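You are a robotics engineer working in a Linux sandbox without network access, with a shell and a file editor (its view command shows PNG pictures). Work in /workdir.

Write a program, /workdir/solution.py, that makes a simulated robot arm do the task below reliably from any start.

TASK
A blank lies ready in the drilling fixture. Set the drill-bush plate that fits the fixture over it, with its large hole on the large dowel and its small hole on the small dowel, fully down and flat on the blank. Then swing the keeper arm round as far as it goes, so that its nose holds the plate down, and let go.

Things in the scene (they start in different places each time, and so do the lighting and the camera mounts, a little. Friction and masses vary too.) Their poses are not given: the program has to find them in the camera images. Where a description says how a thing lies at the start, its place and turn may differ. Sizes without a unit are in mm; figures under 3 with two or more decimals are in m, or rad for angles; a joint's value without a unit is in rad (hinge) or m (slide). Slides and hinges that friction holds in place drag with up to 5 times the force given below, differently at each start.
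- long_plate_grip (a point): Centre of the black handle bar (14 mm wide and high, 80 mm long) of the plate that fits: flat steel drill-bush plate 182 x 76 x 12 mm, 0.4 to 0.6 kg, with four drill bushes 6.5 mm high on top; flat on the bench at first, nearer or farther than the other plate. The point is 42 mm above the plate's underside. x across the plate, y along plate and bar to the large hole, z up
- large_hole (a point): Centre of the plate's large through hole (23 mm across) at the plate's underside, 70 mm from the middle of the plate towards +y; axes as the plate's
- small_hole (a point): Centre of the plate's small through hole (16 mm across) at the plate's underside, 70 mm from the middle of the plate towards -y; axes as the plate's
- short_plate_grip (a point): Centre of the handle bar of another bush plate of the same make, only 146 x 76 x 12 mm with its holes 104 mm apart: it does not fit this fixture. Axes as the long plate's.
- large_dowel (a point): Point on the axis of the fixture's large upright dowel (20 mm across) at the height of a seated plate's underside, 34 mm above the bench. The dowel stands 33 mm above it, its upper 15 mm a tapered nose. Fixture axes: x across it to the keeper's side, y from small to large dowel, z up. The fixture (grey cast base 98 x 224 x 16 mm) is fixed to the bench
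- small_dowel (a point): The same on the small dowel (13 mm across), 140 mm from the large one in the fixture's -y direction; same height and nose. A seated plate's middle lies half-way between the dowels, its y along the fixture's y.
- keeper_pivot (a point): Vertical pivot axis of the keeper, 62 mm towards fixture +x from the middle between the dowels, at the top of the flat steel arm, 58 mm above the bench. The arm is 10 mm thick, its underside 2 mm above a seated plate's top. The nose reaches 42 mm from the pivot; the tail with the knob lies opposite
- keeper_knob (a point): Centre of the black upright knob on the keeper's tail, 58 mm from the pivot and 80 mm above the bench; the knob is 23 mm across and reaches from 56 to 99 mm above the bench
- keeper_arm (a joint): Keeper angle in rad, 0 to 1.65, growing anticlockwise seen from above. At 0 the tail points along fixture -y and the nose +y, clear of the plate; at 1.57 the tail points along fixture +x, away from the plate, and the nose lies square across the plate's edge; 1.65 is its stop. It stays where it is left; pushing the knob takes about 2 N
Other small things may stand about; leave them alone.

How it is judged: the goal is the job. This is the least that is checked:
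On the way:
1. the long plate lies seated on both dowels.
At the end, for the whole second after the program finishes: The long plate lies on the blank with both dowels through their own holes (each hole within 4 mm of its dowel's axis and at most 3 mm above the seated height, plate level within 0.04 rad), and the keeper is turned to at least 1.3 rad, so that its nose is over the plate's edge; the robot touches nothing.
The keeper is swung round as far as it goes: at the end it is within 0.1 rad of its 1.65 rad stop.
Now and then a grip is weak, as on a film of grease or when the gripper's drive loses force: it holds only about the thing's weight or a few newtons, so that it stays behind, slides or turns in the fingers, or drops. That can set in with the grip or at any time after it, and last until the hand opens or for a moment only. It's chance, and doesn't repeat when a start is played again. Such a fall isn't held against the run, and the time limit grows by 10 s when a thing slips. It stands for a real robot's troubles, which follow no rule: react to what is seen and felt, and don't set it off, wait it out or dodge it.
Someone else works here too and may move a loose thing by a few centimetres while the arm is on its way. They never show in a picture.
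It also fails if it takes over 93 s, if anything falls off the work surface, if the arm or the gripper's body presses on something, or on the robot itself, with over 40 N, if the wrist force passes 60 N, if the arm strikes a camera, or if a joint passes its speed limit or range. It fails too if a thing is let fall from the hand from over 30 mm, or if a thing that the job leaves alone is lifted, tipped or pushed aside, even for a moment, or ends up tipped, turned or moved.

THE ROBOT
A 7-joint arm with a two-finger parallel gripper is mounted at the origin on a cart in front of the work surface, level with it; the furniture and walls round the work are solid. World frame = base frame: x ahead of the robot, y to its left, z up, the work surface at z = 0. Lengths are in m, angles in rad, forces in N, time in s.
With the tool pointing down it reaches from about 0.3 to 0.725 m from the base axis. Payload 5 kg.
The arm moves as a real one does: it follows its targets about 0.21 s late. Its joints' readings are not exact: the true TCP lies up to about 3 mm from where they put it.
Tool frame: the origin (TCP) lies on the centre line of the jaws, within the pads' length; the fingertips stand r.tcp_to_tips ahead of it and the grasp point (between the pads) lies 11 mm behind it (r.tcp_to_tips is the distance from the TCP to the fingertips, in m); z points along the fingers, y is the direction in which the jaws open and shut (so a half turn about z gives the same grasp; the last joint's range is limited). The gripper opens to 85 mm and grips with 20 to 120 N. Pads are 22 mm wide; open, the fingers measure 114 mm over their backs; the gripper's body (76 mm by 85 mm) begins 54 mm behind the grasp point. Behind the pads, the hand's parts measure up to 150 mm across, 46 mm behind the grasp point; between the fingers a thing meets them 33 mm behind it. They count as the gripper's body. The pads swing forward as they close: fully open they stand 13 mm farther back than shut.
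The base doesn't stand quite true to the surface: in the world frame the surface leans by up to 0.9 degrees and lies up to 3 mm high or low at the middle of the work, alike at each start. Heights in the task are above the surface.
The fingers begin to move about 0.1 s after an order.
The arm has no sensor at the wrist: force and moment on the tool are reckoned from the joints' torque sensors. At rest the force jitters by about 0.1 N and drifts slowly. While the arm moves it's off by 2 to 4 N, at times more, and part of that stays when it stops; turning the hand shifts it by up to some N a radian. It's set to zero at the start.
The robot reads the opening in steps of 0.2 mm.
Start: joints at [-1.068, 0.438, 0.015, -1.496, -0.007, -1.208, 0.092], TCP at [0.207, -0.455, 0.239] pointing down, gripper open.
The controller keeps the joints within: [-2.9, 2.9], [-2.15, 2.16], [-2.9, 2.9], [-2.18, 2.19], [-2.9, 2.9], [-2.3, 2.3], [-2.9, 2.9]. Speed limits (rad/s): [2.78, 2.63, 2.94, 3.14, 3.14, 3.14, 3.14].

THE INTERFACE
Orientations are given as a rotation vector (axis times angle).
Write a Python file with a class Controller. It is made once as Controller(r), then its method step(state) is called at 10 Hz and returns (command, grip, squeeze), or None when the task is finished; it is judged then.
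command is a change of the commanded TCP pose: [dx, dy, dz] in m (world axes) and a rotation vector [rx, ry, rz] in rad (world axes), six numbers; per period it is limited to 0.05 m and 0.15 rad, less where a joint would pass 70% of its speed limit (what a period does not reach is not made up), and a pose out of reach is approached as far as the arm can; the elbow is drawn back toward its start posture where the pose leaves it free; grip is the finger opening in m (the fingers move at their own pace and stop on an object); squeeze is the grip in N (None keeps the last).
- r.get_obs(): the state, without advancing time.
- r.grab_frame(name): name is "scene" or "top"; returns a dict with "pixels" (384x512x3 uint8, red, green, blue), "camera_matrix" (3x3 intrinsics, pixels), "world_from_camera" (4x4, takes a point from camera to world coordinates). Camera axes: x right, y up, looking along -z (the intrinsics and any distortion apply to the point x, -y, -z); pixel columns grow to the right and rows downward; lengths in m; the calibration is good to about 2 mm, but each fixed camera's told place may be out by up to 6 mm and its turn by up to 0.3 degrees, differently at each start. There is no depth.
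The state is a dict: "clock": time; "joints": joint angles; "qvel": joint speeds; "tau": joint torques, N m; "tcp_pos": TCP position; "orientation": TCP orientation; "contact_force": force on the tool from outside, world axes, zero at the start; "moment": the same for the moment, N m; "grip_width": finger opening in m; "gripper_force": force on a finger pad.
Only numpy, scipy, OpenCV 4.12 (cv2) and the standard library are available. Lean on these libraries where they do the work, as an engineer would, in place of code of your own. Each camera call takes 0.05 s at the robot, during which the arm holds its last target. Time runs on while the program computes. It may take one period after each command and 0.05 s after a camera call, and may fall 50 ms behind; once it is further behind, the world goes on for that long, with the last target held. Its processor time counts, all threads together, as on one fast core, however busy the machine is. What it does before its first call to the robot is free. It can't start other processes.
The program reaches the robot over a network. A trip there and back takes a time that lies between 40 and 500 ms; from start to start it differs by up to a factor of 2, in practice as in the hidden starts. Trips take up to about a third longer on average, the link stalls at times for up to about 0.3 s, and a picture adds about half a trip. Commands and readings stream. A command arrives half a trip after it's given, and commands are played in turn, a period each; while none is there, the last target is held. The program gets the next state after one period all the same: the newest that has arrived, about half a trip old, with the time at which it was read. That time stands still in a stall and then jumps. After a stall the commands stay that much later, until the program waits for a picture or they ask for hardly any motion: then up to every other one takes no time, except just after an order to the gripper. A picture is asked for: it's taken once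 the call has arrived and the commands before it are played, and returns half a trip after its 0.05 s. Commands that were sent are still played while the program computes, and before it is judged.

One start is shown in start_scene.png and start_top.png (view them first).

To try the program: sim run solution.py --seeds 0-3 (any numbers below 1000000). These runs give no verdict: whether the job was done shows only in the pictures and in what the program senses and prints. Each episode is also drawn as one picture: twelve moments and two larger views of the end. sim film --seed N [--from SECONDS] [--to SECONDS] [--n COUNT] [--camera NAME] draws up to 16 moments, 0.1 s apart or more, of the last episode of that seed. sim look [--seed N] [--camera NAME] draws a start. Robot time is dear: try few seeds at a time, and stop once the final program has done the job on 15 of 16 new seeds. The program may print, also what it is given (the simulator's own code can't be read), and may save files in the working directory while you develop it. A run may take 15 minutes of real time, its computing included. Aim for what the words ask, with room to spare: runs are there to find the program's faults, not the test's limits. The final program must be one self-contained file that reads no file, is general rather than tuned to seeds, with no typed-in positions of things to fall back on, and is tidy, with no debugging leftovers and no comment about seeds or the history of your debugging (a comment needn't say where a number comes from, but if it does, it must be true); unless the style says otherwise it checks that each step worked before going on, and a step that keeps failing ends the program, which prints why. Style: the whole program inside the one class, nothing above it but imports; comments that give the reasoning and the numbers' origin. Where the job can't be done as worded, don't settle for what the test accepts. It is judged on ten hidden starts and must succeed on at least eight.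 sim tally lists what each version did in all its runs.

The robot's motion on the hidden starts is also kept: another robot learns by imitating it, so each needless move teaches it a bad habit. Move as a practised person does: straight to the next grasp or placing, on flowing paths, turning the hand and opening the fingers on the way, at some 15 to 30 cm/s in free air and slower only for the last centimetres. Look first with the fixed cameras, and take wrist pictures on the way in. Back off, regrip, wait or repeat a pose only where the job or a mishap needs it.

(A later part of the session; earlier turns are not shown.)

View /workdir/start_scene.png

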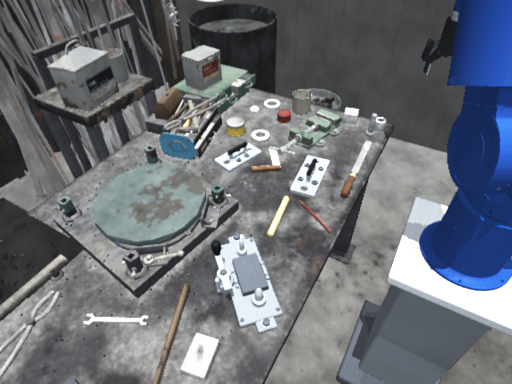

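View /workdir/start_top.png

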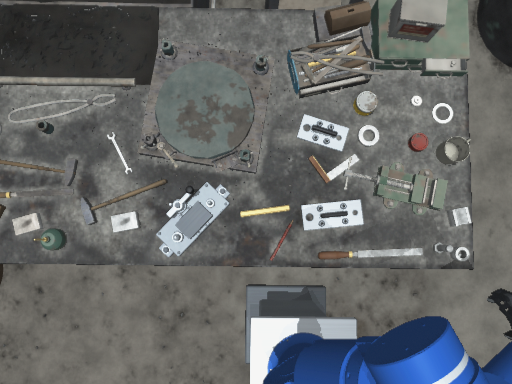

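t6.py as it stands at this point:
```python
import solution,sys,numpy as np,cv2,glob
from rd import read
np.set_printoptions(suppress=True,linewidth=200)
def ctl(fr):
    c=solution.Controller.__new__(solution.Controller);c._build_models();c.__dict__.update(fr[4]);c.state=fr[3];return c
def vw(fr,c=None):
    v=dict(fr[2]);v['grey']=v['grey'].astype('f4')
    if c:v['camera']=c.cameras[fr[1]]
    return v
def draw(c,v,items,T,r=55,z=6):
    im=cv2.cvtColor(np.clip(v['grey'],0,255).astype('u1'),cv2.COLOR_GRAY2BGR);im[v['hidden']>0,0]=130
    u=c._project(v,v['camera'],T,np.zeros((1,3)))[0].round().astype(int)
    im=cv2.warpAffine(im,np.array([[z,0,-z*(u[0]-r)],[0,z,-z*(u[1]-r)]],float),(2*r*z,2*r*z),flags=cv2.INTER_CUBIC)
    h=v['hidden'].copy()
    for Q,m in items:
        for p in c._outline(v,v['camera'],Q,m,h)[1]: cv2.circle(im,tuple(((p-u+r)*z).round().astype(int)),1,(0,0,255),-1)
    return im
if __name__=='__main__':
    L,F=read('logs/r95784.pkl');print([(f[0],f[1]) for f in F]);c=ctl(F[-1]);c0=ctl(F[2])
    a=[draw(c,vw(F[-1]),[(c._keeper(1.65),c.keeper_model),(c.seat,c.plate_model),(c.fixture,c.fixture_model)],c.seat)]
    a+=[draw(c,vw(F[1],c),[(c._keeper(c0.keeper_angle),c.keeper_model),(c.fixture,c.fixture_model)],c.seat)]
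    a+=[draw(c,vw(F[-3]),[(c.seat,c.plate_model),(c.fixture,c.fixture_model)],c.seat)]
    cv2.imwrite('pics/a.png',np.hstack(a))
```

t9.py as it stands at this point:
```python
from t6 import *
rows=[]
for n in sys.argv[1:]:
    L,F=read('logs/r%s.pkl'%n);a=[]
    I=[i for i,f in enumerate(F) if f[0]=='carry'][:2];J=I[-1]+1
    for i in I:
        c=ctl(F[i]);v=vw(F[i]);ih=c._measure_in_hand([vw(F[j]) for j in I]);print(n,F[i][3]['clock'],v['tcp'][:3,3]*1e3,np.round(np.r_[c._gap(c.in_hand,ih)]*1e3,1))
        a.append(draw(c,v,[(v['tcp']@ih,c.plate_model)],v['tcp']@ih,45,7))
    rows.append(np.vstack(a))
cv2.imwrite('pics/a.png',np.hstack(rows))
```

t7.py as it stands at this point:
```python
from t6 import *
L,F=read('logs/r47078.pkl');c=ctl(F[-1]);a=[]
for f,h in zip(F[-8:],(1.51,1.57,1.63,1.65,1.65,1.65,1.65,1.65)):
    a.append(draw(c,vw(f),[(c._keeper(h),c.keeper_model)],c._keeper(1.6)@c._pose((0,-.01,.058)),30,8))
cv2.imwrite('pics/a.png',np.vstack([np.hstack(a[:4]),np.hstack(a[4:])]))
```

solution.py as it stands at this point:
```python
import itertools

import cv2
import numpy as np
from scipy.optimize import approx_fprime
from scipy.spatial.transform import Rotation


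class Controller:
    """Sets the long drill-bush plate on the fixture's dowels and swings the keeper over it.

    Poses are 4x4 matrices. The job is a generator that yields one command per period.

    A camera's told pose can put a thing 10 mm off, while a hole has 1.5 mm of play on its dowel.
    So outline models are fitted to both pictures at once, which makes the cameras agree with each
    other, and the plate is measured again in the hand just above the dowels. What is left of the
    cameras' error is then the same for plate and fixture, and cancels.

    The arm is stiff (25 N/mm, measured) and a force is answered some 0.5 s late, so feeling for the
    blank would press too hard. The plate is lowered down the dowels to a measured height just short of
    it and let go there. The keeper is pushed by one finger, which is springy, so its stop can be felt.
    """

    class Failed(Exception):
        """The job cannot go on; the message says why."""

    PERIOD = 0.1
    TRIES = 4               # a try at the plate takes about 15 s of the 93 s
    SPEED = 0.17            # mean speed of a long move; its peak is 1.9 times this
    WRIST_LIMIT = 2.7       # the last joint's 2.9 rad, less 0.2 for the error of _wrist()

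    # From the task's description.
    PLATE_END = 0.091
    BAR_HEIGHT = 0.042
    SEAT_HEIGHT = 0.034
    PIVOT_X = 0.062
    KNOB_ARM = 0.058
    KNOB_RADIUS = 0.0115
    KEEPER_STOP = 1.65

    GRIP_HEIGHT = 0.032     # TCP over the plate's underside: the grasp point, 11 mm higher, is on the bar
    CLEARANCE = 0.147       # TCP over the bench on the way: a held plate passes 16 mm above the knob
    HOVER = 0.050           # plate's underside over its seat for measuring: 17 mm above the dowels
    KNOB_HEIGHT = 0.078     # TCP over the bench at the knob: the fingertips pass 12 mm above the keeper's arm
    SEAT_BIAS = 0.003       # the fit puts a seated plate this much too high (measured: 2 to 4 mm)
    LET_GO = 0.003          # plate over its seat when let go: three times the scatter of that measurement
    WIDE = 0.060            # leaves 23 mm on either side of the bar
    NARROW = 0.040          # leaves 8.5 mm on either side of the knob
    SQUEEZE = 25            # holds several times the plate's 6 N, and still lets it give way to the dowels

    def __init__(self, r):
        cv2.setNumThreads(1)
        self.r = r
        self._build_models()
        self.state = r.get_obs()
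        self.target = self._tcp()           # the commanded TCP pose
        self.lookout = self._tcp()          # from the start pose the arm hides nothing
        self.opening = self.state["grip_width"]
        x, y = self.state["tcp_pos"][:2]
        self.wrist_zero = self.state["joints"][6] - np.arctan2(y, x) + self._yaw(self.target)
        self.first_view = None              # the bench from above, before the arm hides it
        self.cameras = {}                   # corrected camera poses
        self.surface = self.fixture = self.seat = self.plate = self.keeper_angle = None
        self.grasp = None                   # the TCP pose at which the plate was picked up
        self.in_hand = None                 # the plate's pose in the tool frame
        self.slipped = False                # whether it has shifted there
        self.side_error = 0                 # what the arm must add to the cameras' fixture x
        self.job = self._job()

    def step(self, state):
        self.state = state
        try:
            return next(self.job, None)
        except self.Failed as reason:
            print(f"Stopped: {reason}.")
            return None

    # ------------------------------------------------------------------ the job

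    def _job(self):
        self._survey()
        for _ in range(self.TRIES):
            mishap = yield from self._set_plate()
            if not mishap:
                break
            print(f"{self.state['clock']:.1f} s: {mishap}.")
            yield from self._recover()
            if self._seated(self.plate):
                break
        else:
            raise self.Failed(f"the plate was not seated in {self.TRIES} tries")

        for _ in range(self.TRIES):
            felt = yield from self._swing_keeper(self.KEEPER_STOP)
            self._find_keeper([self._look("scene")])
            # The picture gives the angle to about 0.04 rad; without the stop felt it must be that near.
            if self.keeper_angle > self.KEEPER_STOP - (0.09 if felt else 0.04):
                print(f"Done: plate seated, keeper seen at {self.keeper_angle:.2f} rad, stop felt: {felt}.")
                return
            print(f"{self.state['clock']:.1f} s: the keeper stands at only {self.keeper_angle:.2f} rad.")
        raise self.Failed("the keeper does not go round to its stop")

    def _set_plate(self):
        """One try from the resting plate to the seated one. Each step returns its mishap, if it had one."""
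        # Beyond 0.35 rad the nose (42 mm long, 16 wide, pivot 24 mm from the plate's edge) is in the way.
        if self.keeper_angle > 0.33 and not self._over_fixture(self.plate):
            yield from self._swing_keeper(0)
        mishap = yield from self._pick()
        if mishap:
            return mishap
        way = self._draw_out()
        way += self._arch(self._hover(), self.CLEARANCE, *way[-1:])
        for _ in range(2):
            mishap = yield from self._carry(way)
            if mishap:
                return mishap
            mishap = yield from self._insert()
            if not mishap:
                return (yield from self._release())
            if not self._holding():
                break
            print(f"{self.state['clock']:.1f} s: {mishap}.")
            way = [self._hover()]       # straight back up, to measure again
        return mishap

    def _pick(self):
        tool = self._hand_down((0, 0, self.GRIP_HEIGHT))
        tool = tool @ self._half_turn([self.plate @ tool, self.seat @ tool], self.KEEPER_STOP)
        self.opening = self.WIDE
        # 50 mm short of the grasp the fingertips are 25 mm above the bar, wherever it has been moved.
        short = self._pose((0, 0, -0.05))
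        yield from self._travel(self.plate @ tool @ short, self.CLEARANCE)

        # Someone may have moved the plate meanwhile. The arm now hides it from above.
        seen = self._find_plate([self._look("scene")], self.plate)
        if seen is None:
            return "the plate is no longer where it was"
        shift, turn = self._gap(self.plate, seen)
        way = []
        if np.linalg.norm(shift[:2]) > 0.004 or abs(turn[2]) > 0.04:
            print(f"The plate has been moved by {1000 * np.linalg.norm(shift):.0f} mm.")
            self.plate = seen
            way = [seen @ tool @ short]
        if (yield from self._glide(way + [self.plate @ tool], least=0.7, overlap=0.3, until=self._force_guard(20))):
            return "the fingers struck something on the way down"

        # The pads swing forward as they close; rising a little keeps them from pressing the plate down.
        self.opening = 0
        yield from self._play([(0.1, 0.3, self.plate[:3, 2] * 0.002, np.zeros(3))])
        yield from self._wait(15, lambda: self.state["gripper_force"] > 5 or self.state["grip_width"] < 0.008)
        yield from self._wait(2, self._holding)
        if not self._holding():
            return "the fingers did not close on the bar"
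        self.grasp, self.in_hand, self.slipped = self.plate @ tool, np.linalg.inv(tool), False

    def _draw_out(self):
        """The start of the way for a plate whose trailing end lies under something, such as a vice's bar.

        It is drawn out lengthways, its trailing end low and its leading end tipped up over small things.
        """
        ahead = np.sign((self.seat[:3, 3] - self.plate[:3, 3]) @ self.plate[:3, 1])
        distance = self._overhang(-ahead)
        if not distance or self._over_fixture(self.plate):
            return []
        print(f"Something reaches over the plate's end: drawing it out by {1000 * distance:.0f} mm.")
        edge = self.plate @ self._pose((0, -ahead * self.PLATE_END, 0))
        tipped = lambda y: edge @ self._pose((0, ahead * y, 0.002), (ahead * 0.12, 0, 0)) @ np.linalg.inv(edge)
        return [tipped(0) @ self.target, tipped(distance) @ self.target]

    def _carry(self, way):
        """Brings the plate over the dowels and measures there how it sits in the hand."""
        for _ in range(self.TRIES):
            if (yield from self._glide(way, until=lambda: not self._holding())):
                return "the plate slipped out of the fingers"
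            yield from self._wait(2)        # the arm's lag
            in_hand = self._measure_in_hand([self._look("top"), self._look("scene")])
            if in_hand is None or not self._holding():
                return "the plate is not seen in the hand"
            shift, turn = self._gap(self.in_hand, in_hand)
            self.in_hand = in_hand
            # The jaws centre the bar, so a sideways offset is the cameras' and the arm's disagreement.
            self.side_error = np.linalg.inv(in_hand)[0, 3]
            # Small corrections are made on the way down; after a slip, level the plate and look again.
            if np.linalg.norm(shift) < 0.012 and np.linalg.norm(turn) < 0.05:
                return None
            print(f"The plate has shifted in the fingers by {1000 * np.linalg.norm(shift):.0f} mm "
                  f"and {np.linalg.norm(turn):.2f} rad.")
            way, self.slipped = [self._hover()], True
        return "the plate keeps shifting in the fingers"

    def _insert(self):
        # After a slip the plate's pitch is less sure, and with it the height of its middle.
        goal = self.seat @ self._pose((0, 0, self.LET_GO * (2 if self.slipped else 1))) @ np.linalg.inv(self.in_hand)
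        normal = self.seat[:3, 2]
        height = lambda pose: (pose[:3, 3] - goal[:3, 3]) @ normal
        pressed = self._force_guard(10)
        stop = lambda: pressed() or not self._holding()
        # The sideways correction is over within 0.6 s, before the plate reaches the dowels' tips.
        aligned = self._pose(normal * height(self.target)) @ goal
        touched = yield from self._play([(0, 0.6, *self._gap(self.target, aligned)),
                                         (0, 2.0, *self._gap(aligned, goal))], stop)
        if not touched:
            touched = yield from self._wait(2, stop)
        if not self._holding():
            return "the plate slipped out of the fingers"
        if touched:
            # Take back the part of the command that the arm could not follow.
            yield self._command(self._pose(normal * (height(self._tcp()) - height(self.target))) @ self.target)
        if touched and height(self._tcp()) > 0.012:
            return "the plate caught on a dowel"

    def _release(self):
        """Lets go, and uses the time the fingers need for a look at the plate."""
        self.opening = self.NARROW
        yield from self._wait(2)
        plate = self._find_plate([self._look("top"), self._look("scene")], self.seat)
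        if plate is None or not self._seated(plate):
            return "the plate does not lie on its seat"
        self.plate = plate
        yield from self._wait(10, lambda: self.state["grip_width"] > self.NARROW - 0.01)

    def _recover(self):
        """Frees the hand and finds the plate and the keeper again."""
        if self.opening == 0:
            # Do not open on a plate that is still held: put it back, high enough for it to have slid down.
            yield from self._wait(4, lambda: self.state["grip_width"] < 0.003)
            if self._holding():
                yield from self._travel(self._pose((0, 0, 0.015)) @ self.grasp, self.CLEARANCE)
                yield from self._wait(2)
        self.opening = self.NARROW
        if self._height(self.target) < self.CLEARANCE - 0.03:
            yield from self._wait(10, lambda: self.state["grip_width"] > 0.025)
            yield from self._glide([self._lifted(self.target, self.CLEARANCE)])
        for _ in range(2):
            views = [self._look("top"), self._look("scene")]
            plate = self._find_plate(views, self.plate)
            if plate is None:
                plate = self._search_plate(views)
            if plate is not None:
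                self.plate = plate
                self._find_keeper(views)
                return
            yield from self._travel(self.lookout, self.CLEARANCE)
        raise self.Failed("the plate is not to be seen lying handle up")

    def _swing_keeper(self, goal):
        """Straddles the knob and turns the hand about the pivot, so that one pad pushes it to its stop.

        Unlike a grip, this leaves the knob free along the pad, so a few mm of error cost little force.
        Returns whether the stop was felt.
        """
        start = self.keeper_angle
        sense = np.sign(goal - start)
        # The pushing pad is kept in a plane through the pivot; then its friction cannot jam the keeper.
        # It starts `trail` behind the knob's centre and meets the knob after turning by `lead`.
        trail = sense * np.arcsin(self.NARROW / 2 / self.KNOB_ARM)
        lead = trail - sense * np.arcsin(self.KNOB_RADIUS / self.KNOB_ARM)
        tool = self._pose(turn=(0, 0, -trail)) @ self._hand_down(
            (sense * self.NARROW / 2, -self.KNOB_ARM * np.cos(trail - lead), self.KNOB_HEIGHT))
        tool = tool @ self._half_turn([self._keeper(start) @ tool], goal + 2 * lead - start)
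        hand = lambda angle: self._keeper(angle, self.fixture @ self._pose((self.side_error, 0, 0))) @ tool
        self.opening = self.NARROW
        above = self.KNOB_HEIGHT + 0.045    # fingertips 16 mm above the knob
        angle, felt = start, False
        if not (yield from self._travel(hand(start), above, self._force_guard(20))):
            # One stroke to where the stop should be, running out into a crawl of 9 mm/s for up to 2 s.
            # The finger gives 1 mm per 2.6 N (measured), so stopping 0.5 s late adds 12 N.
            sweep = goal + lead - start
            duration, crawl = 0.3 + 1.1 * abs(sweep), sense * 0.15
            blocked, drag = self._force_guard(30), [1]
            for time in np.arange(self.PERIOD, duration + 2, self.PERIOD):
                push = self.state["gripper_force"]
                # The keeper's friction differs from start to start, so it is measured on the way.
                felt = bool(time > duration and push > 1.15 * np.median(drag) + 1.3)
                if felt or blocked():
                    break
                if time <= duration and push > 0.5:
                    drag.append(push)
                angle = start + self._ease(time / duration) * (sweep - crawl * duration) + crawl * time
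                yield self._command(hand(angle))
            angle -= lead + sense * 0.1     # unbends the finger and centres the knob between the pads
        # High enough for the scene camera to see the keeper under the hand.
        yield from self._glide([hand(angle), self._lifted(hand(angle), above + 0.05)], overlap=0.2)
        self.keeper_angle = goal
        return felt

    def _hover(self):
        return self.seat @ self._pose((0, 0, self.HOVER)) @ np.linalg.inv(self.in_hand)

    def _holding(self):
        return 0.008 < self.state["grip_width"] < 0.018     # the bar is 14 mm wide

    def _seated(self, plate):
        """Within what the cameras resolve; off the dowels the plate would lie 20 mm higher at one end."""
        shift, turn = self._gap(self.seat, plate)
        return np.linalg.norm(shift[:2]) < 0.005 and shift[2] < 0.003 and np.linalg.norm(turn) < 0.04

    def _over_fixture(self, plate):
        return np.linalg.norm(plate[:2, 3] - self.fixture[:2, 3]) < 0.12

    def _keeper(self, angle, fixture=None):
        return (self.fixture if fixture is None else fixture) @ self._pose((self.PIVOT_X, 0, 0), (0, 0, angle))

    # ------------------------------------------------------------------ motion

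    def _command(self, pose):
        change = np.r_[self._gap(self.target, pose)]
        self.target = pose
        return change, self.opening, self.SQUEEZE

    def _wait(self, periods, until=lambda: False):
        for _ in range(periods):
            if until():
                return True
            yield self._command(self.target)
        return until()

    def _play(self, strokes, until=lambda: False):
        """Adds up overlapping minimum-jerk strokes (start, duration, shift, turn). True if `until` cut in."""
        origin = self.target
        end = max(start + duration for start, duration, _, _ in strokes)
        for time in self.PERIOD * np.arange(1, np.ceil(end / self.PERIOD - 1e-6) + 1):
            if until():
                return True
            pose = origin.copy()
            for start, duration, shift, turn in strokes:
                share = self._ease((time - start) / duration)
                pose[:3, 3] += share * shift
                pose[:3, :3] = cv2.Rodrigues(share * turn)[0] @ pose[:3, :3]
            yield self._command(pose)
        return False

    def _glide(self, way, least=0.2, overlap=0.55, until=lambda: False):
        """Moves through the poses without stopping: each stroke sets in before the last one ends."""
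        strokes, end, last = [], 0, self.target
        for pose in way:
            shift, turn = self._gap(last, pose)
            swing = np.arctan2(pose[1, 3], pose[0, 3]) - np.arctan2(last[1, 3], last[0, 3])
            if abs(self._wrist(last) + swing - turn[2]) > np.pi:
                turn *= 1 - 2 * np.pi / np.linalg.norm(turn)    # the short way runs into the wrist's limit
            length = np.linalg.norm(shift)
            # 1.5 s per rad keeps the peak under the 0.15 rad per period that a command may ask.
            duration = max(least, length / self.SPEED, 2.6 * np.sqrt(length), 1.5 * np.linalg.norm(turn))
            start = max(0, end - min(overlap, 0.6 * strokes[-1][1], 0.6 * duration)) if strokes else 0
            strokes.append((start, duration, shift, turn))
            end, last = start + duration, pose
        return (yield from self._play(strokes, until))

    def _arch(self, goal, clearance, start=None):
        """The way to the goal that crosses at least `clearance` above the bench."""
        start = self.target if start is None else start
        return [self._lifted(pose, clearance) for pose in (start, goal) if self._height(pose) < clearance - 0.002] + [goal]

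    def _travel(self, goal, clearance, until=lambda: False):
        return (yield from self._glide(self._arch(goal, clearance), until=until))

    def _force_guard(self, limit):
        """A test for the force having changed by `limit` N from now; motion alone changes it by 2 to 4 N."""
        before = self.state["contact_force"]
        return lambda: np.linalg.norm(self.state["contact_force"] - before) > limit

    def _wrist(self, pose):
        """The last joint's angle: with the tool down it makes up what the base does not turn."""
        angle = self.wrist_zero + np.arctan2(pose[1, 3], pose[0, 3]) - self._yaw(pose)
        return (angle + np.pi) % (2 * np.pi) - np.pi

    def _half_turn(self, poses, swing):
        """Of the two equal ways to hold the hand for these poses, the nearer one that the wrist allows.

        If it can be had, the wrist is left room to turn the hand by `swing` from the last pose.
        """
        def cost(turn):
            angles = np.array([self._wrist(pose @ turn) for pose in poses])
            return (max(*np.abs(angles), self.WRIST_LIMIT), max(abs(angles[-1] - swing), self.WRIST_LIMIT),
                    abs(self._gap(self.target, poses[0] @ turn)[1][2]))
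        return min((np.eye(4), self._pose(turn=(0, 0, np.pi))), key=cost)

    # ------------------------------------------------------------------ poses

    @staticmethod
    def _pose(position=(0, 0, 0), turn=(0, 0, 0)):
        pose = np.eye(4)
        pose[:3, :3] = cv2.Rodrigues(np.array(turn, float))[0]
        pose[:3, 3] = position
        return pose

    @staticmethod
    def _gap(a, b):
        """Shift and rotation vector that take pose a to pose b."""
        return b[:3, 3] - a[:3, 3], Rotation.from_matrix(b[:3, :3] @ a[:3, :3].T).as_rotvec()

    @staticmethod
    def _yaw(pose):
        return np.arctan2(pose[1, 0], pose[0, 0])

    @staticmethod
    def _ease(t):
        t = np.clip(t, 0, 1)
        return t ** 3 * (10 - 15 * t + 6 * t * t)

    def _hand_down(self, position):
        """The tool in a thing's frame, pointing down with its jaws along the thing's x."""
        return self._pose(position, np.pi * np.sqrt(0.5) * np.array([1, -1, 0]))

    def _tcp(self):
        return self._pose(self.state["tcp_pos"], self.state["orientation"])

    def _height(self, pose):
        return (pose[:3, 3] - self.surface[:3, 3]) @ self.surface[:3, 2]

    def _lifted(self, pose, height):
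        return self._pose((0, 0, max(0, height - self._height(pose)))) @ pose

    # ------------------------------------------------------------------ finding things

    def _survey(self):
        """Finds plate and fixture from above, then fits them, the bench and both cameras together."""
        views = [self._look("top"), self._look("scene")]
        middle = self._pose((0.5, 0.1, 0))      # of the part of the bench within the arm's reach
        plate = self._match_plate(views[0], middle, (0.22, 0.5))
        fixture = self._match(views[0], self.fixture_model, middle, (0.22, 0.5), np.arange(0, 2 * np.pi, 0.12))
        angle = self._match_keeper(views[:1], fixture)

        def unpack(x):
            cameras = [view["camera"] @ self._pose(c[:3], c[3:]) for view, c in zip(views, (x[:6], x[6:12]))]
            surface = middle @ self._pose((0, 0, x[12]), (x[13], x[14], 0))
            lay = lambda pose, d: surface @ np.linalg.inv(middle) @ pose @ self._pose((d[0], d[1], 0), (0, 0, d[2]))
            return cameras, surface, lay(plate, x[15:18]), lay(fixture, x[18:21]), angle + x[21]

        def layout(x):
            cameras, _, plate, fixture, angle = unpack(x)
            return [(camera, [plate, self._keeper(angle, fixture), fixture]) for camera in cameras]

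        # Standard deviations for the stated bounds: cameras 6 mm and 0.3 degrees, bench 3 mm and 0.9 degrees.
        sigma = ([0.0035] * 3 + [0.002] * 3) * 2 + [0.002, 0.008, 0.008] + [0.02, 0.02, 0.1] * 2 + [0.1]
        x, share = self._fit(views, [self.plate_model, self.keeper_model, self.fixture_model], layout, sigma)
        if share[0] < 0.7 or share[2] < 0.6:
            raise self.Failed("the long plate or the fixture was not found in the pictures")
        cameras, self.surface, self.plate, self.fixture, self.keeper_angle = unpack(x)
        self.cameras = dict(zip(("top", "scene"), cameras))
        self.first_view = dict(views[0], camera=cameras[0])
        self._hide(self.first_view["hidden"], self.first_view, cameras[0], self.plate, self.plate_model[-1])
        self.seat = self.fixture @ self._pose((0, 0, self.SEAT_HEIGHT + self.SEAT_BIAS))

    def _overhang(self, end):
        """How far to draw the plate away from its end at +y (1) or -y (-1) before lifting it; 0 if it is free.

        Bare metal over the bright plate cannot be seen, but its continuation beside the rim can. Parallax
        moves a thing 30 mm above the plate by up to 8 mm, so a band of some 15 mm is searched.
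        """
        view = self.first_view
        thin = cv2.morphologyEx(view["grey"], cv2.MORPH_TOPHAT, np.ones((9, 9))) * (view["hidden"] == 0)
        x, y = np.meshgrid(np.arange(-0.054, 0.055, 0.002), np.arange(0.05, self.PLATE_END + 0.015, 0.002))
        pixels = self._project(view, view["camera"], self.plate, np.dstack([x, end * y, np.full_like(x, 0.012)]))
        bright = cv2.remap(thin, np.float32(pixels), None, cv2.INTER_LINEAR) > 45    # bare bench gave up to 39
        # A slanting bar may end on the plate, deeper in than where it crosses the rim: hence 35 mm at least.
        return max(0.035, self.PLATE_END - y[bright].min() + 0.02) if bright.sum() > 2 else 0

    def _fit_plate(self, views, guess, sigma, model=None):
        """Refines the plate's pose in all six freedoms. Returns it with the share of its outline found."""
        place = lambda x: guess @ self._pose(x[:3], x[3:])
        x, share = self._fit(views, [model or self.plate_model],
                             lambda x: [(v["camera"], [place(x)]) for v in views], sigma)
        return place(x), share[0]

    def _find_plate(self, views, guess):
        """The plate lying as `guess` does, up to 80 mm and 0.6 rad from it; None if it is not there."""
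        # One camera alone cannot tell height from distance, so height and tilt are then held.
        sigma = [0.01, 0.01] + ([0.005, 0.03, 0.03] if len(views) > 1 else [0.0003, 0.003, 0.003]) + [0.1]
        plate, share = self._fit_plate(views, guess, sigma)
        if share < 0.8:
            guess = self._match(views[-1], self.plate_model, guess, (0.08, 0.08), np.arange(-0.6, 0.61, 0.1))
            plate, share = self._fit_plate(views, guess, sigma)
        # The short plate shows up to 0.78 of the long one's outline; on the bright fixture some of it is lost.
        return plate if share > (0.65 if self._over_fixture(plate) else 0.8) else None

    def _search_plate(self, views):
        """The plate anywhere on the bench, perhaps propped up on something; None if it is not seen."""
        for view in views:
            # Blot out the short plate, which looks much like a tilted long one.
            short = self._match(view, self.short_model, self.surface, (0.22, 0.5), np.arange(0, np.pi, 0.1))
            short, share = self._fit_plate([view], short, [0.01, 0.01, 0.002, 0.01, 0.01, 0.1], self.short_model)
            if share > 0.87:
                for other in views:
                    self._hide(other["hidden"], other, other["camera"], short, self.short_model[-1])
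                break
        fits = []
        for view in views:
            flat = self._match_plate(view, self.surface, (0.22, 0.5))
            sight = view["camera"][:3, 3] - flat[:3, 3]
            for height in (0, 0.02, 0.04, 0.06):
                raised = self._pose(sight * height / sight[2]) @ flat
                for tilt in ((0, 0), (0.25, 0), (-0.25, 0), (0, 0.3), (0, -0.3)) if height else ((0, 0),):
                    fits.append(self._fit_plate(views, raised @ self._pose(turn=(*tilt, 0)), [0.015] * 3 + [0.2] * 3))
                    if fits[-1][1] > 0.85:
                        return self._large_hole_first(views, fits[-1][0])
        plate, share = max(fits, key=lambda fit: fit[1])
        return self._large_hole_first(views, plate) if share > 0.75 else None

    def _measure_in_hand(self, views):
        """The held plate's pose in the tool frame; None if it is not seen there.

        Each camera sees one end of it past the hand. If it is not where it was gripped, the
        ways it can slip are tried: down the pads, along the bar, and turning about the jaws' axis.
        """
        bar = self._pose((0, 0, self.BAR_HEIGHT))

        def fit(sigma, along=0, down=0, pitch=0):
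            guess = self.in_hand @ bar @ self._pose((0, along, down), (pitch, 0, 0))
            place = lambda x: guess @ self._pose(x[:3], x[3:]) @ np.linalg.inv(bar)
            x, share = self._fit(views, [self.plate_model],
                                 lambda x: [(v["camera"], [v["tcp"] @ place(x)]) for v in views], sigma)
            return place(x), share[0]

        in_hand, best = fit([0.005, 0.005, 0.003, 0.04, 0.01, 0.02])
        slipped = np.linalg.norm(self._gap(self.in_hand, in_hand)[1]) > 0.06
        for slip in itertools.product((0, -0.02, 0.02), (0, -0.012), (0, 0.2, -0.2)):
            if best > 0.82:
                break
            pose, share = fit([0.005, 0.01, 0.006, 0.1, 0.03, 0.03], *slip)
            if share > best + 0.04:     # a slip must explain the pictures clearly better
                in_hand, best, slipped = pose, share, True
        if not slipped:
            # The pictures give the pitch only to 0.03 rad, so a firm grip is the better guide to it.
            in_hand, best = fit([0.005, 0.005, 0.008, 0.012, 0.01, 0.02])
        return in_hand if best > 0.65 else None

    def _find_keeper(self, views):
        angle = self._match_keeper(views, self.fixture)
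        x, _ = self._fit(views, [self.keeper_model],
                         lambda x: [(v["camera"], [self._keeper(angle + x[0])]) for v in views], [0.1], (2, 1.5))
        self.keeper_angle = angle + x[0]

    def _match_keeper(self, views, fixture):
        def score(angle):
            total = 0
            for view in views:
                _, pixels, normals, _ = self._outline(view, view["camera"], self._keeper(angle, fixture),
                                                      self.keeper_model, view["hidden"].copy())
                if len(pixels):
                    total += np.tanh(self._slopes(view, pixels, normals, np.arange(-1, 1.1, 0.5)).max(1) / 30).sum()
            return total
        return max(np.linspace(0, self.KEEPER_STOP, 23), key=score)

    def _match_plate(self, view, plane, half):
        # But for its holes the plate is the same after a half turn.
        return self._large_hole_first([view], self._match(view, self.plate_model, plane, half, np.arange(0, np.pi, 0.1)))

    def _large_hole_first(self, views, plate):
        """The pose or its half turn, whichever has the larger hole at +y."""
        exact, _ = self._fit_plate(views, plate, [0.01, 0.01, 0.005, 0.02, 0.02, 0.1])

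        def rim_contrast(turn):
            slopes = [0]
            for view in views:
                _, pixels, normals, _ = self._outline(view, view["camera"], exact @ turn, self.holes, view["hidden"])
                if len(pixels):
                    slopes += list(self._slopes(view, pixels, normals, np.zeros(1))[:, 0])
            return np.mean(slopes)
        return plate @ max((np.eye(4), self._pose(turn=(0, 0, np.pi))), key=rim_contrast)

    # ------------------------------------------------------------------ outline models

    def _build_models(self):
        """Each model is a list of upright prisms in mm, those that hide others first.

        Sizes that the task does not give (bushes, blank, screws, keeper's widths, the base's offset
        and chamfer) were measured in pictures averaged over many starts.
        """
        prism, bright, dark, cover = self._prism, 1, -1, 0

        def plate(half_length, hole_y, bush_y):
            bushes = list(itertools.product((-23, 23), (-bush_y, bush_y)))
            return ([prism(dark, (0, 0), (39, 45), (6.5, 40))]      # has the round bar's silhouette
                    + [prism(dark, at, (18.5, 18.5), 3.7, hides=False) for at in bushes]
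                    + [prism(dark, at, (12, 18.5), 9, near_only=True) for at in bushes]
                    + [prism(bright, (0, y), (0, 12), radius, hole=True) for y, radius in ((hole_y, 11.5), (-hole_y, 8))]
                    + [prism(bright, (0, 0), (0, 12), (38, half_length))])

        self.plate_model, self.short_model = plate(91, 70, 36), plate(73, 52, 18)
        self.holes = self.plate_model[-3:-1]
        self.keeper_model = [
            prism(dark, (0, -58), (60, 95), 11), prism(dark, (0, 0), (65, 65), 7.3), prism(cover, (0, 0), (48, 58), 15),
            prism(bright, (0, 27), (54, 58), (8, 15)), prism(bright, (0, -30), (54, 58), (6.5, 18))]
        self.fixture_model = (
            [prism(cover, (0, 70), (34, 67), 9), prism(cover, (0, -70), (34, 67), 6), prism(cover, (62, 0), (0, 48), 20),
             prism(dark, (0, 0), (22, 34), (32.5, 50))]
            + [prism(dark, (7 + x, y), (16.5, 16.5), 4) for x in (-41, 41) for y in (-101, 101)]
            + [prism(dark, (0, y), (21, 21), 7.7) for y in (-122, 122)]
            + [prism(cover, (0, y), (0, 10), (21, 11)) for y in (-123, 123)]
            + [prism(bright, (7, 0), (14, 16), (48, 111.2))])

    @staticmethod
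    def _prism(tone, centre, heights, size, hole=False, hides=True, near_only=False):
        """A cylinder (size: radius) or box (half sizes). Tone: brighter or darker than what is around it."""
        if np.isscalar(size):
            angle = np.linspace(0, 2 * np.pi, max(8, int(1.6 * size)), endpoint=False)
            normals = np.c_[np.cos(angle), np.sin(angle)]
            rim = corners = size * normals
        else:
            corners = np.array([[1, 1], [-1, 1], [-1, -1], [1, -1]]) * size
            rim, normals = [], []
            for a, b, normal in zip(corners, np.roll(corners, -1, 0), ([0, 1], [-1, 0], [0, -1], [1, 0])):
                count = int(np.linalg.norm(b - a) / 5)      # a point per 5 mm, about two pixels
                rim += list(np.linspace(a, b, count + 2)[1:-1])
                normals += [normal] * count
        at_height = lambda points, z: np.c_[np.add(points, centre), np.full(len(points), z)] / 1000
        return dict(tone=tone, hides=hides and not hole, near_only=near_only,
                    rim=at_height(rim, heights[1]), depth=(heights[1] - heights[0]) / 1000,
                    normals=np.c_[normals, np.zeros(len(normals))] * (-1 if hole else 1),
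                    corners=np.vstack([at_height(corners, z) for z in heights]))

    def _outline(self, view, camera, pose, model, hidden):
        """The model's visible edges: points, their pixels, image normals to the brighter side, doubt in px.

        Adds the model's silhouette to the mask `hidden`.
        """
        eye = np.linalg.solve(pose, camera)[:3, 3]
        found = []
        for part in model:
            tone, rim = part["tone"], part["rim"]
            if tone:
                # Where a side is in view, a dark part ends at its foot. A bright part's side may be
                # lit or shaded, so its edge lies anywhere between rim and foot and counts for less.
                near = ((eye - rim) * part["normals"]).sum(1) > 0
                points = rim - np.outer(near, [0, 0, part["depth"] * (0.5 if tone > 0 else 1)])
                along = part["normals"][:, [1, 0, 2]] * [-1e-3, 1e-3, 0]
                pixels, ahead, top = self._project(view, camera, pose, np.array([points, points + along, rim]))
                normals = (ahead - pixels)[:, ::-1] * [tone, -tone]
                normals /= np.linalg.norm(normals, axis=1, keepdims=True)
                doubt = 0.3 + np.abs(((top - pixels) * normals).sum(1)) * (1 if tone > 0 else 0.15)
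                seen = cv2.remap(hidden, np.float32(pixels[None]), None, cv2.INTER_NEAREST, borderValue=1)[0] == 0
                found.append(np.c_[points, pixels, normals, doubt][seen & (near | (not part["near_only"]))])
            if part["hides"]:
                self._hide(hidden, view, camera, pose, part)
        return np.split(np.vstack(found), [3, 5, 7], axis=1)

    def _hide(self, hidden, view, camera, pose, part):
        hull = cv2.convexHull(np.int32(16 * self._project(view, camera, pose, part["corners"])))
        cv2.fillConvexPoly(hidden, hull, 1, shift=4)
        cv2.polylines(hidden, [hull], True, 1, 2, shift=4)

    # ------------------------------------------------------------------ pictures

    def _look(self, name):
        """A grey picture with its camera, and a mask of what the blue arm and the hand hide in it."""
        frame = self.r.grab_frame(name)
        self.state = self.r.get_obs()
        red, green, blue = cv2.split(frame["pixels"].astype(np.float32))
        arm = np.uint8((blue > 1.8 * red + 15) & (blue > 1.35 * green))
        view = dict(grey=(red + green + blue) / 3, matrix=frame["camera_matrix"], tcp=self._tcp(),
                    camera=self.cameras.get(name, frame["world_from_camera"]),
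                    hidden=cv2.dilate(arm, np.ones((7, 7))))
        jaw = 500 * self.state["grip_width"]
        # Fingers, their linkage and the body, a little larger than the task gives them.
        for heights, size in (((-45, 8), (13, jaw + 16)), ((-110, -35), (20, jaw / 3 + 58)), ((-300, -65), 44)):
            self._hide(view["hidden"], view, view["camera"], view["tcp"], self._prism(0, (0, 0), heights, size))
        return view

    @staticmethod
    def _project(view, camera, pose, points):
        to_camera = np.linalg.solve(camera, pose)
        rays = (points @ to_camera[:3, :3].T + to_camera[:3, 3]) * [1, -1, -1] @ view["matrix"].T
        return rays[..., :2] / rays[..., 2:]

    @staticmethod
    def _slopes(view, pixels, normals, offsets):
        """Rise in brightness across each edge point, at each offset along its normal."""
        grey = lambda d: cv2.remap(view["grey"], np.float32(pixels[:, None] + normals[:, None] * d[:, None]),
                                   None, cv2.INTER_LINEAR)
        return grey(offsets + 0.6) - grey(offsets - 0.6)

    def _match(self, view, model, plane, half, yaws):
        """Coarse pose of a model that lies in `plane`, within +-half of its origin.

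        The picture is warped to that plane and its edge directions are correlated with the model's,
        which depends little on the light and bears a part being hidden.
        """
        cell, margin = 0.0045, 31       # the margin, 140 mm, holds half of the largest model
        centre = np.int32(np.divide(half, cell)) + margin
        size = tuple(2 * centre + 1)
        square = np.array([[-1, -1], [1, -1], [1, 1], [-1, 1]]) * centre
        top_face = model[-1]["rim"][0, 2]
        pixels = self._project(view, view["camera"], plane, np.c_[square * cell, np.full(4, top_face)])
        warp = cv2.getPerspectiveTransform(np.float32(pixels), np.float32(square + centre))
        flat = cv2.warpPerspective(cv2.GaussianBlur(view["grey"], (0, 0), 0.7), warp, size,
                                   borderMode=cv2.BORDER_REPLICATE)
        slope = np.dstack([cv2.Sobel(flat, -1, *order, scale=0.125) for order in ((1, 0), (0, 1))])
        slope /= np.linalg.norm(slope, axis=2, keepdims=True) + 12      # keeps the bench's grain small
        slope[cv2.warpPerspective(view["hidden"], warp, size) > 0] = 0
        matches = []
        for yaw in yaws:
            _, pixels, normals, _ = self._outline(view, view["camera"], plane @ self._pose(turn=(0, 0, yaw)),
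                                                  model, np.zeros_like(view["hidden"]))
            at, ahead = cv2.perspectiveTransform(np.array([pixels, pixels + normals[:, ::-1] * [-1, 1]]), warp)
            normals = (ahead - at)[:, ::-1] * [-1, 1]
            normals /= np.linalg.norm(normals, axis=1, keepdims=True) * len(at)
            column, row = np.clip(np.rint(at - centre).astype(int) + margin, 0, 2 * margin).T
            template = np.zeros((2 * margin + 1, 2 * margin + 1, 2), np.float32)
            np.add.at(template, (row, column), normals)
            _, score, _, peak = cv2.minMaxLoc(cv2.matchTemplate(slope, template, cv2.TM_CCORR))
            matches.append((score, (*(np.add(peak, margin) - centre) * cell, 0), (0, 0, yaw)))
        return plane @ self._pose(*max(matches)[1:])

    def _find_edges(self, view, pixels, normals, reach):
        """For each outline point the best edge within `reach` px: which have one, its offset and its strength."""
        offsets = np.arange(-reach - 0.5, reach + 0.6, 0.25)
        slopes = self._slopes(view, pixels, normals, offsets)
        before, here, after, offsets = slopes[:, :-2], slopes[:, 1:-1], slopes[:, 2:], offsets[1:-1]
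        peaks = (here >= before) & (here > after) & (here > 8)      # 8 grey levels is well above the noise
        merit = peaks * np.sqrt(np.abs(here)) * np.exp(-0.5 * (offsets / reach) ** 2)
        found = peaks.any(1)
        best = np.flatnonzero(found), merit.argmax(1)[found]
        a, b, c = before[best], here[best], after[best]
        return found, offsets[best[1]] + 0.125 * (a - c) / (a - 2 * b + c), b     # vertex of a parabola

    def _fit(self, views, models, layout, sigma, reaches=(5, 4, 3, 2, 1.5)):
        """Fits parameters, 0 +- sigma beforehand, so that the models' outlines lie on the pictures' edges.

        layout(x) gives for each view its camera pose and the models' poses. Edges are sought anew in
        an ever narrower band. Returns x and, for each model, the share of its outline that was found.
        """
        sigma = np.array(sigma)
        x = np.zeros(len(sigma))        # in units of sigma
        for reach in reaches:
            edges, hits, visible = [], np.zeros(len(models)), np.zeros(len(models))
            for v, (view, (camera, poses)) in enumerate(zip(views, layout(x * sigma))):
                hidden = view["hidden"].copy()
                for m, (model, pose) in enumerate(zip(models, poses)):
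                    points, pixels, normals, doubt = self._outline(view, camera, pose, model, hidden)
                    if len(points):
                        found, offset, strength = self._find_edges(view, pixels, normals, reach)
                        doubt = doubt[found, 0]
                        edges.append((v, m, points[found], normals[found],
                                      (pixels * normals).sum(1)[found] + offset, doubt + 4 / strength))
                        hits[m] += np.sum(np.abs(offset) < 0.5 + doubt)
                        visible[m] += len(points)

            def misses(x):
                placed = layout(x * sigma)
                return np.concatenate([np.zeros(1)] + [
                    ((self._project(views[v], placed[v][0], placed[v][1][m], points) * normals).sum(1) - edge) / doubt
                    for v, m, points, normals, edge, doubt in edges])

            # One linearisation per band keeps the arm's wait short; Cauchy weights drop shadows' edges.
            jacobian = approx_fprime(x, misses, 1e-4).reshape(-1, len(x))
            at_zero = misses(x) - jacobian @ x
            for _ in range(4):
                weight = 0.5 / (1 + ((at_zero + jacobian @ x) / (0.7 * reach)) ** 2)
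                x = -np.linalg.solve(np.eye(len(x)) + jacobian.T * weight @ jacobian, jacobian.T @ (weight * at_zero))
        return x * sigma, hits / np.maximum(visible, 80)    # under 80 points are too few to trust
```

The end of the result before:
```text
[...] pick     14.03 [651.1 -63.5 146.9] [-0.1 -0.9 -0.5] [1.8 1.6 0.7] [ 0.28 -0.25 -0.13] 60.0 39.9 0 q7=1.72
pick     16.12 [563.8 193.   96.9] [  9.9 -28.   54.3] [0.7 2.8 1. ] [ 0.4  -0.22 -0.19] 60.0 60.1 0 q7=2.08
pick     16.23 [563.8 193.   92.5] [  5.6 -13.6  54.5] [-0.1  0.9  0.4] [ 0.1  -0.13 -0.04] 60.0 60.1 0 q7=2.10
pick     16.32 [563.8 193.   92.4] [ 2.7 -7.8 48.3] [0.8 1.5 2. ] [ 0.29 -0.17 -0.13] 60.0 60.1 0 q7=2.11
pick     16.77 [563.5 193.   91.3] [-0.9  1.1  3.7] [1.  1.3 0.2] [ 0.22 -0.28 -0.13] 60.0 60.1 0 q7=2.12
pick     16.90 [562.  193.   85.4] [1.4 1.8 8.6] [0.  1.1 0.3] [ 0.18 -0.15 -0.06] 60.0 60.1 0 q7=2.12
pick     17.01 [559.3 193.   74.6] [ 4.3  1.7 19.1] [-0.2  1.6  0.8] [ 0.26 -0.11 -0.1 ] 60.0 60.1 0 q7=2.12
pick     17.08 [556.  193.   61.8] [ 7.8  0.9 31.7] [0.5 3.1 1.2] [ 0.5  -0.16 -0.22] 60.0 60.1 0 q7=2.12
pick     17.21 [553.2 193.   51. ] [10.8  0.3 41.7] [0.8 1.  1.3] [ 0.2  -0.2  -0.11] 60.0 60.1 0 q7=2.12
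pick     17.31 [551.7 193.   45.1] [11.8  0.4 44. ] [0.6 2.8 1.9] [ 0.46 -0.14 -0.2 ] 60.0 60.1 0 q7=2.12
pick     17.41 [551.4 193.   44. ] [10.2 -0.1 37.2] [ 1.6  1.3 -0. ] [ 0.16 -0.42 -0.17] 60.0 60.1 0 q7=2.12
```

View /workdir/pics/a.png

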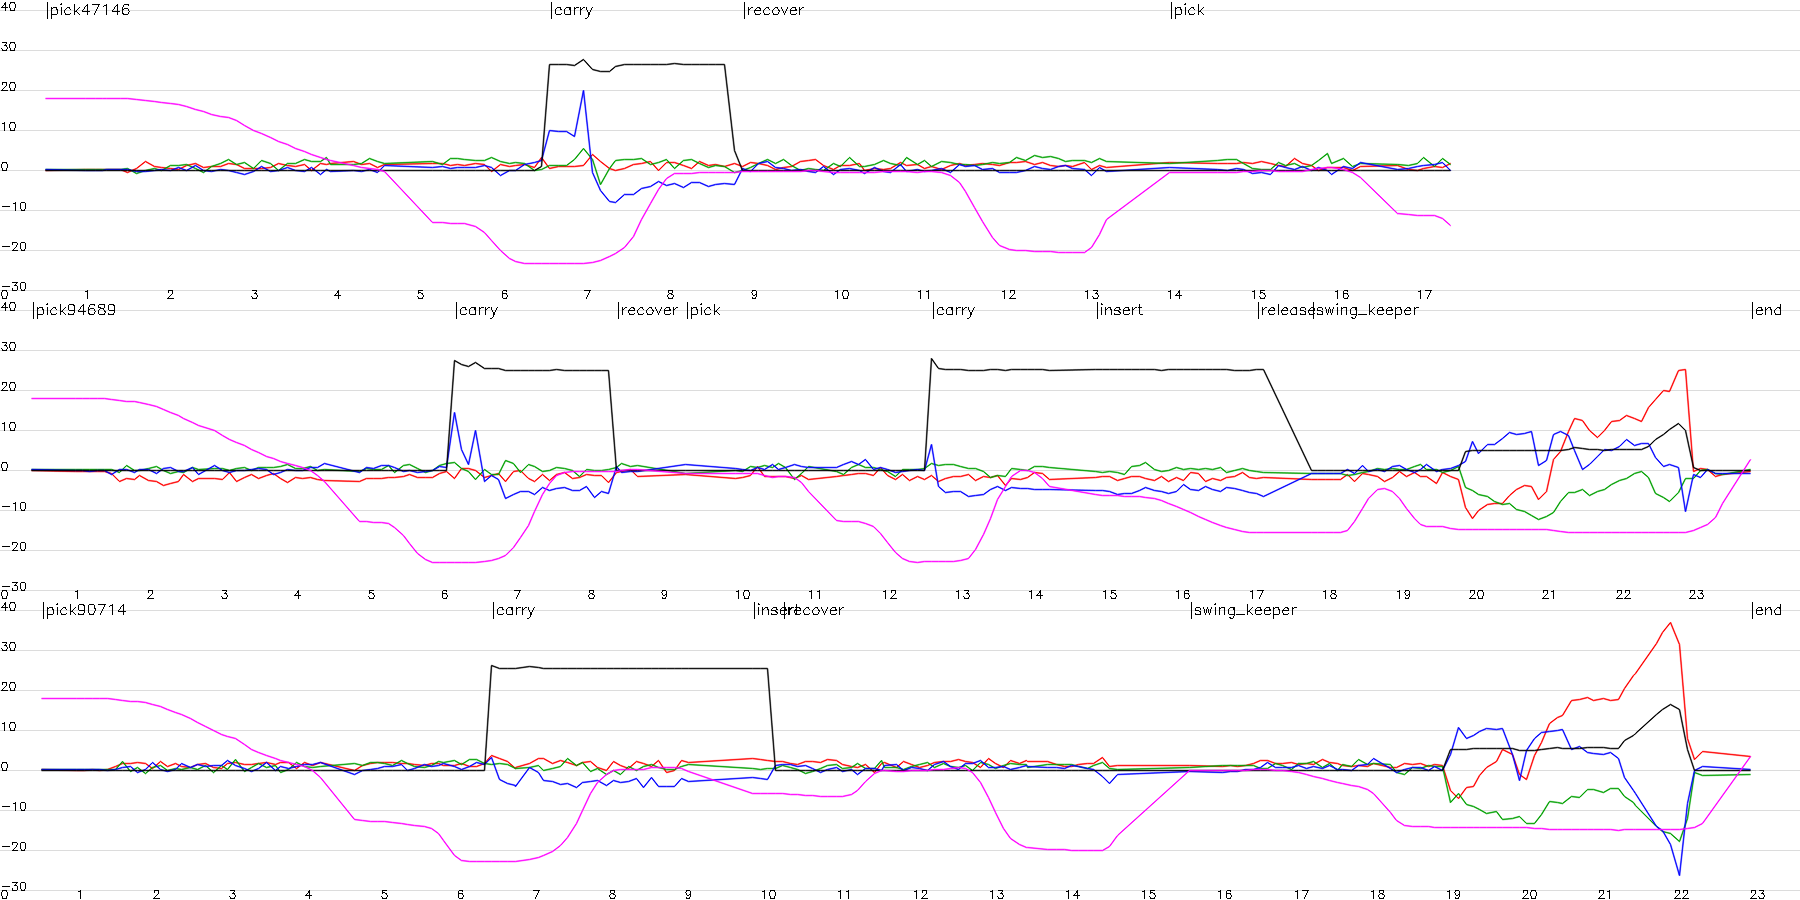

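```bash
cd /workdir; python3 - <<'E'
s=open('solution.py').read()
def rep(a,b):
    global s
    assert s.count(a)==1,a
    s=s.replace(a,b)
a=s.index("    def _pick(");b=s.index("        # The pads swing forward")
s=s[:a]+'''    def _pick(self):
        # A plate that has fallen may lie aslant and close to tall things. The bar is round, so the hand
        # need not lean sideways with it; it also opens less and comes down more slowly.
        roll = np.arctan2(self.plate[2, 0], self.plate[2, 2]) if self.fallen else 0
        tool = (self._pose((0, 0, self.BAR_HEIGHT), (0, roll, 0))
                @ self._hand_down((0, 0, self.GRIP_HEIGHT - self.BAR_HEIGHT)))
        tool = tool @ self._half_turn([self.plate @ tool, self.seat @ tool], self.KEEPER_STOP)
        self.opening, descent = (self.NARROW, 1.5) if self.fallen else (self.WIDE, 0.7)
        # 50 mm short of the grasp the fingertips are 25 mm above the bar, wherever it has been moved.
        short = self._pose((0, 0, -0.05))
        yield from self._travel(self.plate @ tool @ short, self.CLEARANCE)

        # Someone may have moved the plate meanwhile. The arm now hides it from above.
        seen = self._find_plate([self._look("scene")], self.plate)
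        if seen is None:
            return "the plate is no longer where it was"
        shift, turn = self._gap(self.plate, seen)
        way = []
        if np.linalg.norm(shift[:2]) > 0.004 or abs(turn[2]) > 0.04:
            print(f"The plate has been moved by {1000 * np.linalg.norm(shift):.0f} mm.")
            self.plate = seen
            way = [seen @ tool @ short]
        if (yield from self._glide(way + [self.plate @ tool], descent, overlap=0.4, until=self._force_guard(12))):
            yield self._command(self._tcp() @ self._pose((0, 0, -0.005)))
            return "the hand struck something on the way down"

'''+s[b:]
rep("""            if self._holding():
                yield from self._travel(self._pose((0, 0, 0.015)) @ self.grasp, self.CLEARANCE)
""","""            if self._holding() and self.state["gripper_force"] > 0.5:
                yield from self._travel(self._pose((0, 0, 0.015)) @ self.grasp, self.CLEARANCE, self._lost)
""")
rep("""                self.plate = plate
                self._find_keeper(views)""","""                self.plate, self.fallen = plate, self.fallen or np.linalg.norm(self._gap(self.plate, plate)[0]) > 0.03
                self._find_keeper(views)""")
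rep("        self.slipped = False   ","        self.fallen = False                 # whether it has fallen away from its place\n        self.slipped = False   ")
rep("# whether it has shifted there","# whether it has shifted in the fingers")
rep("until=lambda: not self._holding())):","0.4, until=self._lost)):")
rep("stop = lambda: pressed() or not self._holding()","stop = lambda: pressed() or self._lost()")
rep("    def _seated(self","    def _lost(self):\n        return not self._holding()\n\n    def _seated(self")
rep("(0, ahead * y, 0.002)","(0, ahead * y, 0.003)")
rep("a crawl of 9 mm/s for up to 2 s.","a crawl of 7 mm/s for up to 2.5 s.")
rep("The finger gives 1 mm per 2.6 N (measured), so stopping 0.5 s late adds 12 N.","The finger gives 1 mm per 3 N (measured), so stopping 0.5 s late adds about 10 N.")
rep("sense * 0.15\n","sense * 0.12\n")
rep("duration + 2, self.PERIOD","duration + 2.5, self.PERIOD")
rep("""            angle -= lead + sense * 0.1     # unbends the finger and centres the knob between the pads
""","""            # Ease off at once by as much as the finger is bent, then centre the knob between the pads.
            yield self._command(hand(angle - sense * 0.1))
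            angle -= lead + sense * 0.1
""")
open('solution.py','w').write(s)
E
grep -n "_glide(way" solution.py
cat > t7.py <<'E'
from t6 import *
a=[]
for n in sys.argv[1:]:
    L,F=read('logs/r%s.pkl'%n);c=ctl(F[-1]);v=vw(F[-1]);c._find_keeper([v]);print(n,c.keeper_angle)
    a.append(draw(c,v,[(c._keeper(1.65),c.keeper_model)],c._keeper(1.6)@c._pose((0,-.02,.06)),30,8))
cv2.imwrite('pics/a.png',np.hstack(a))
E
python3 t7.py 94689 90714 97528 22727
```

View /workdir/pics/a.png

```text
149:        if (yield from self._glide(way + [self.plate @ tool], descent, overlap=0.4, until=self._force_guard(12))):
179:            if (yield from self._glide(way, 0.4, until=self._lost)):
94689 1.6032824881224945
90714 1.6252856371340505
97528 1.6312556785695493
22727 1.6425211674708897
```

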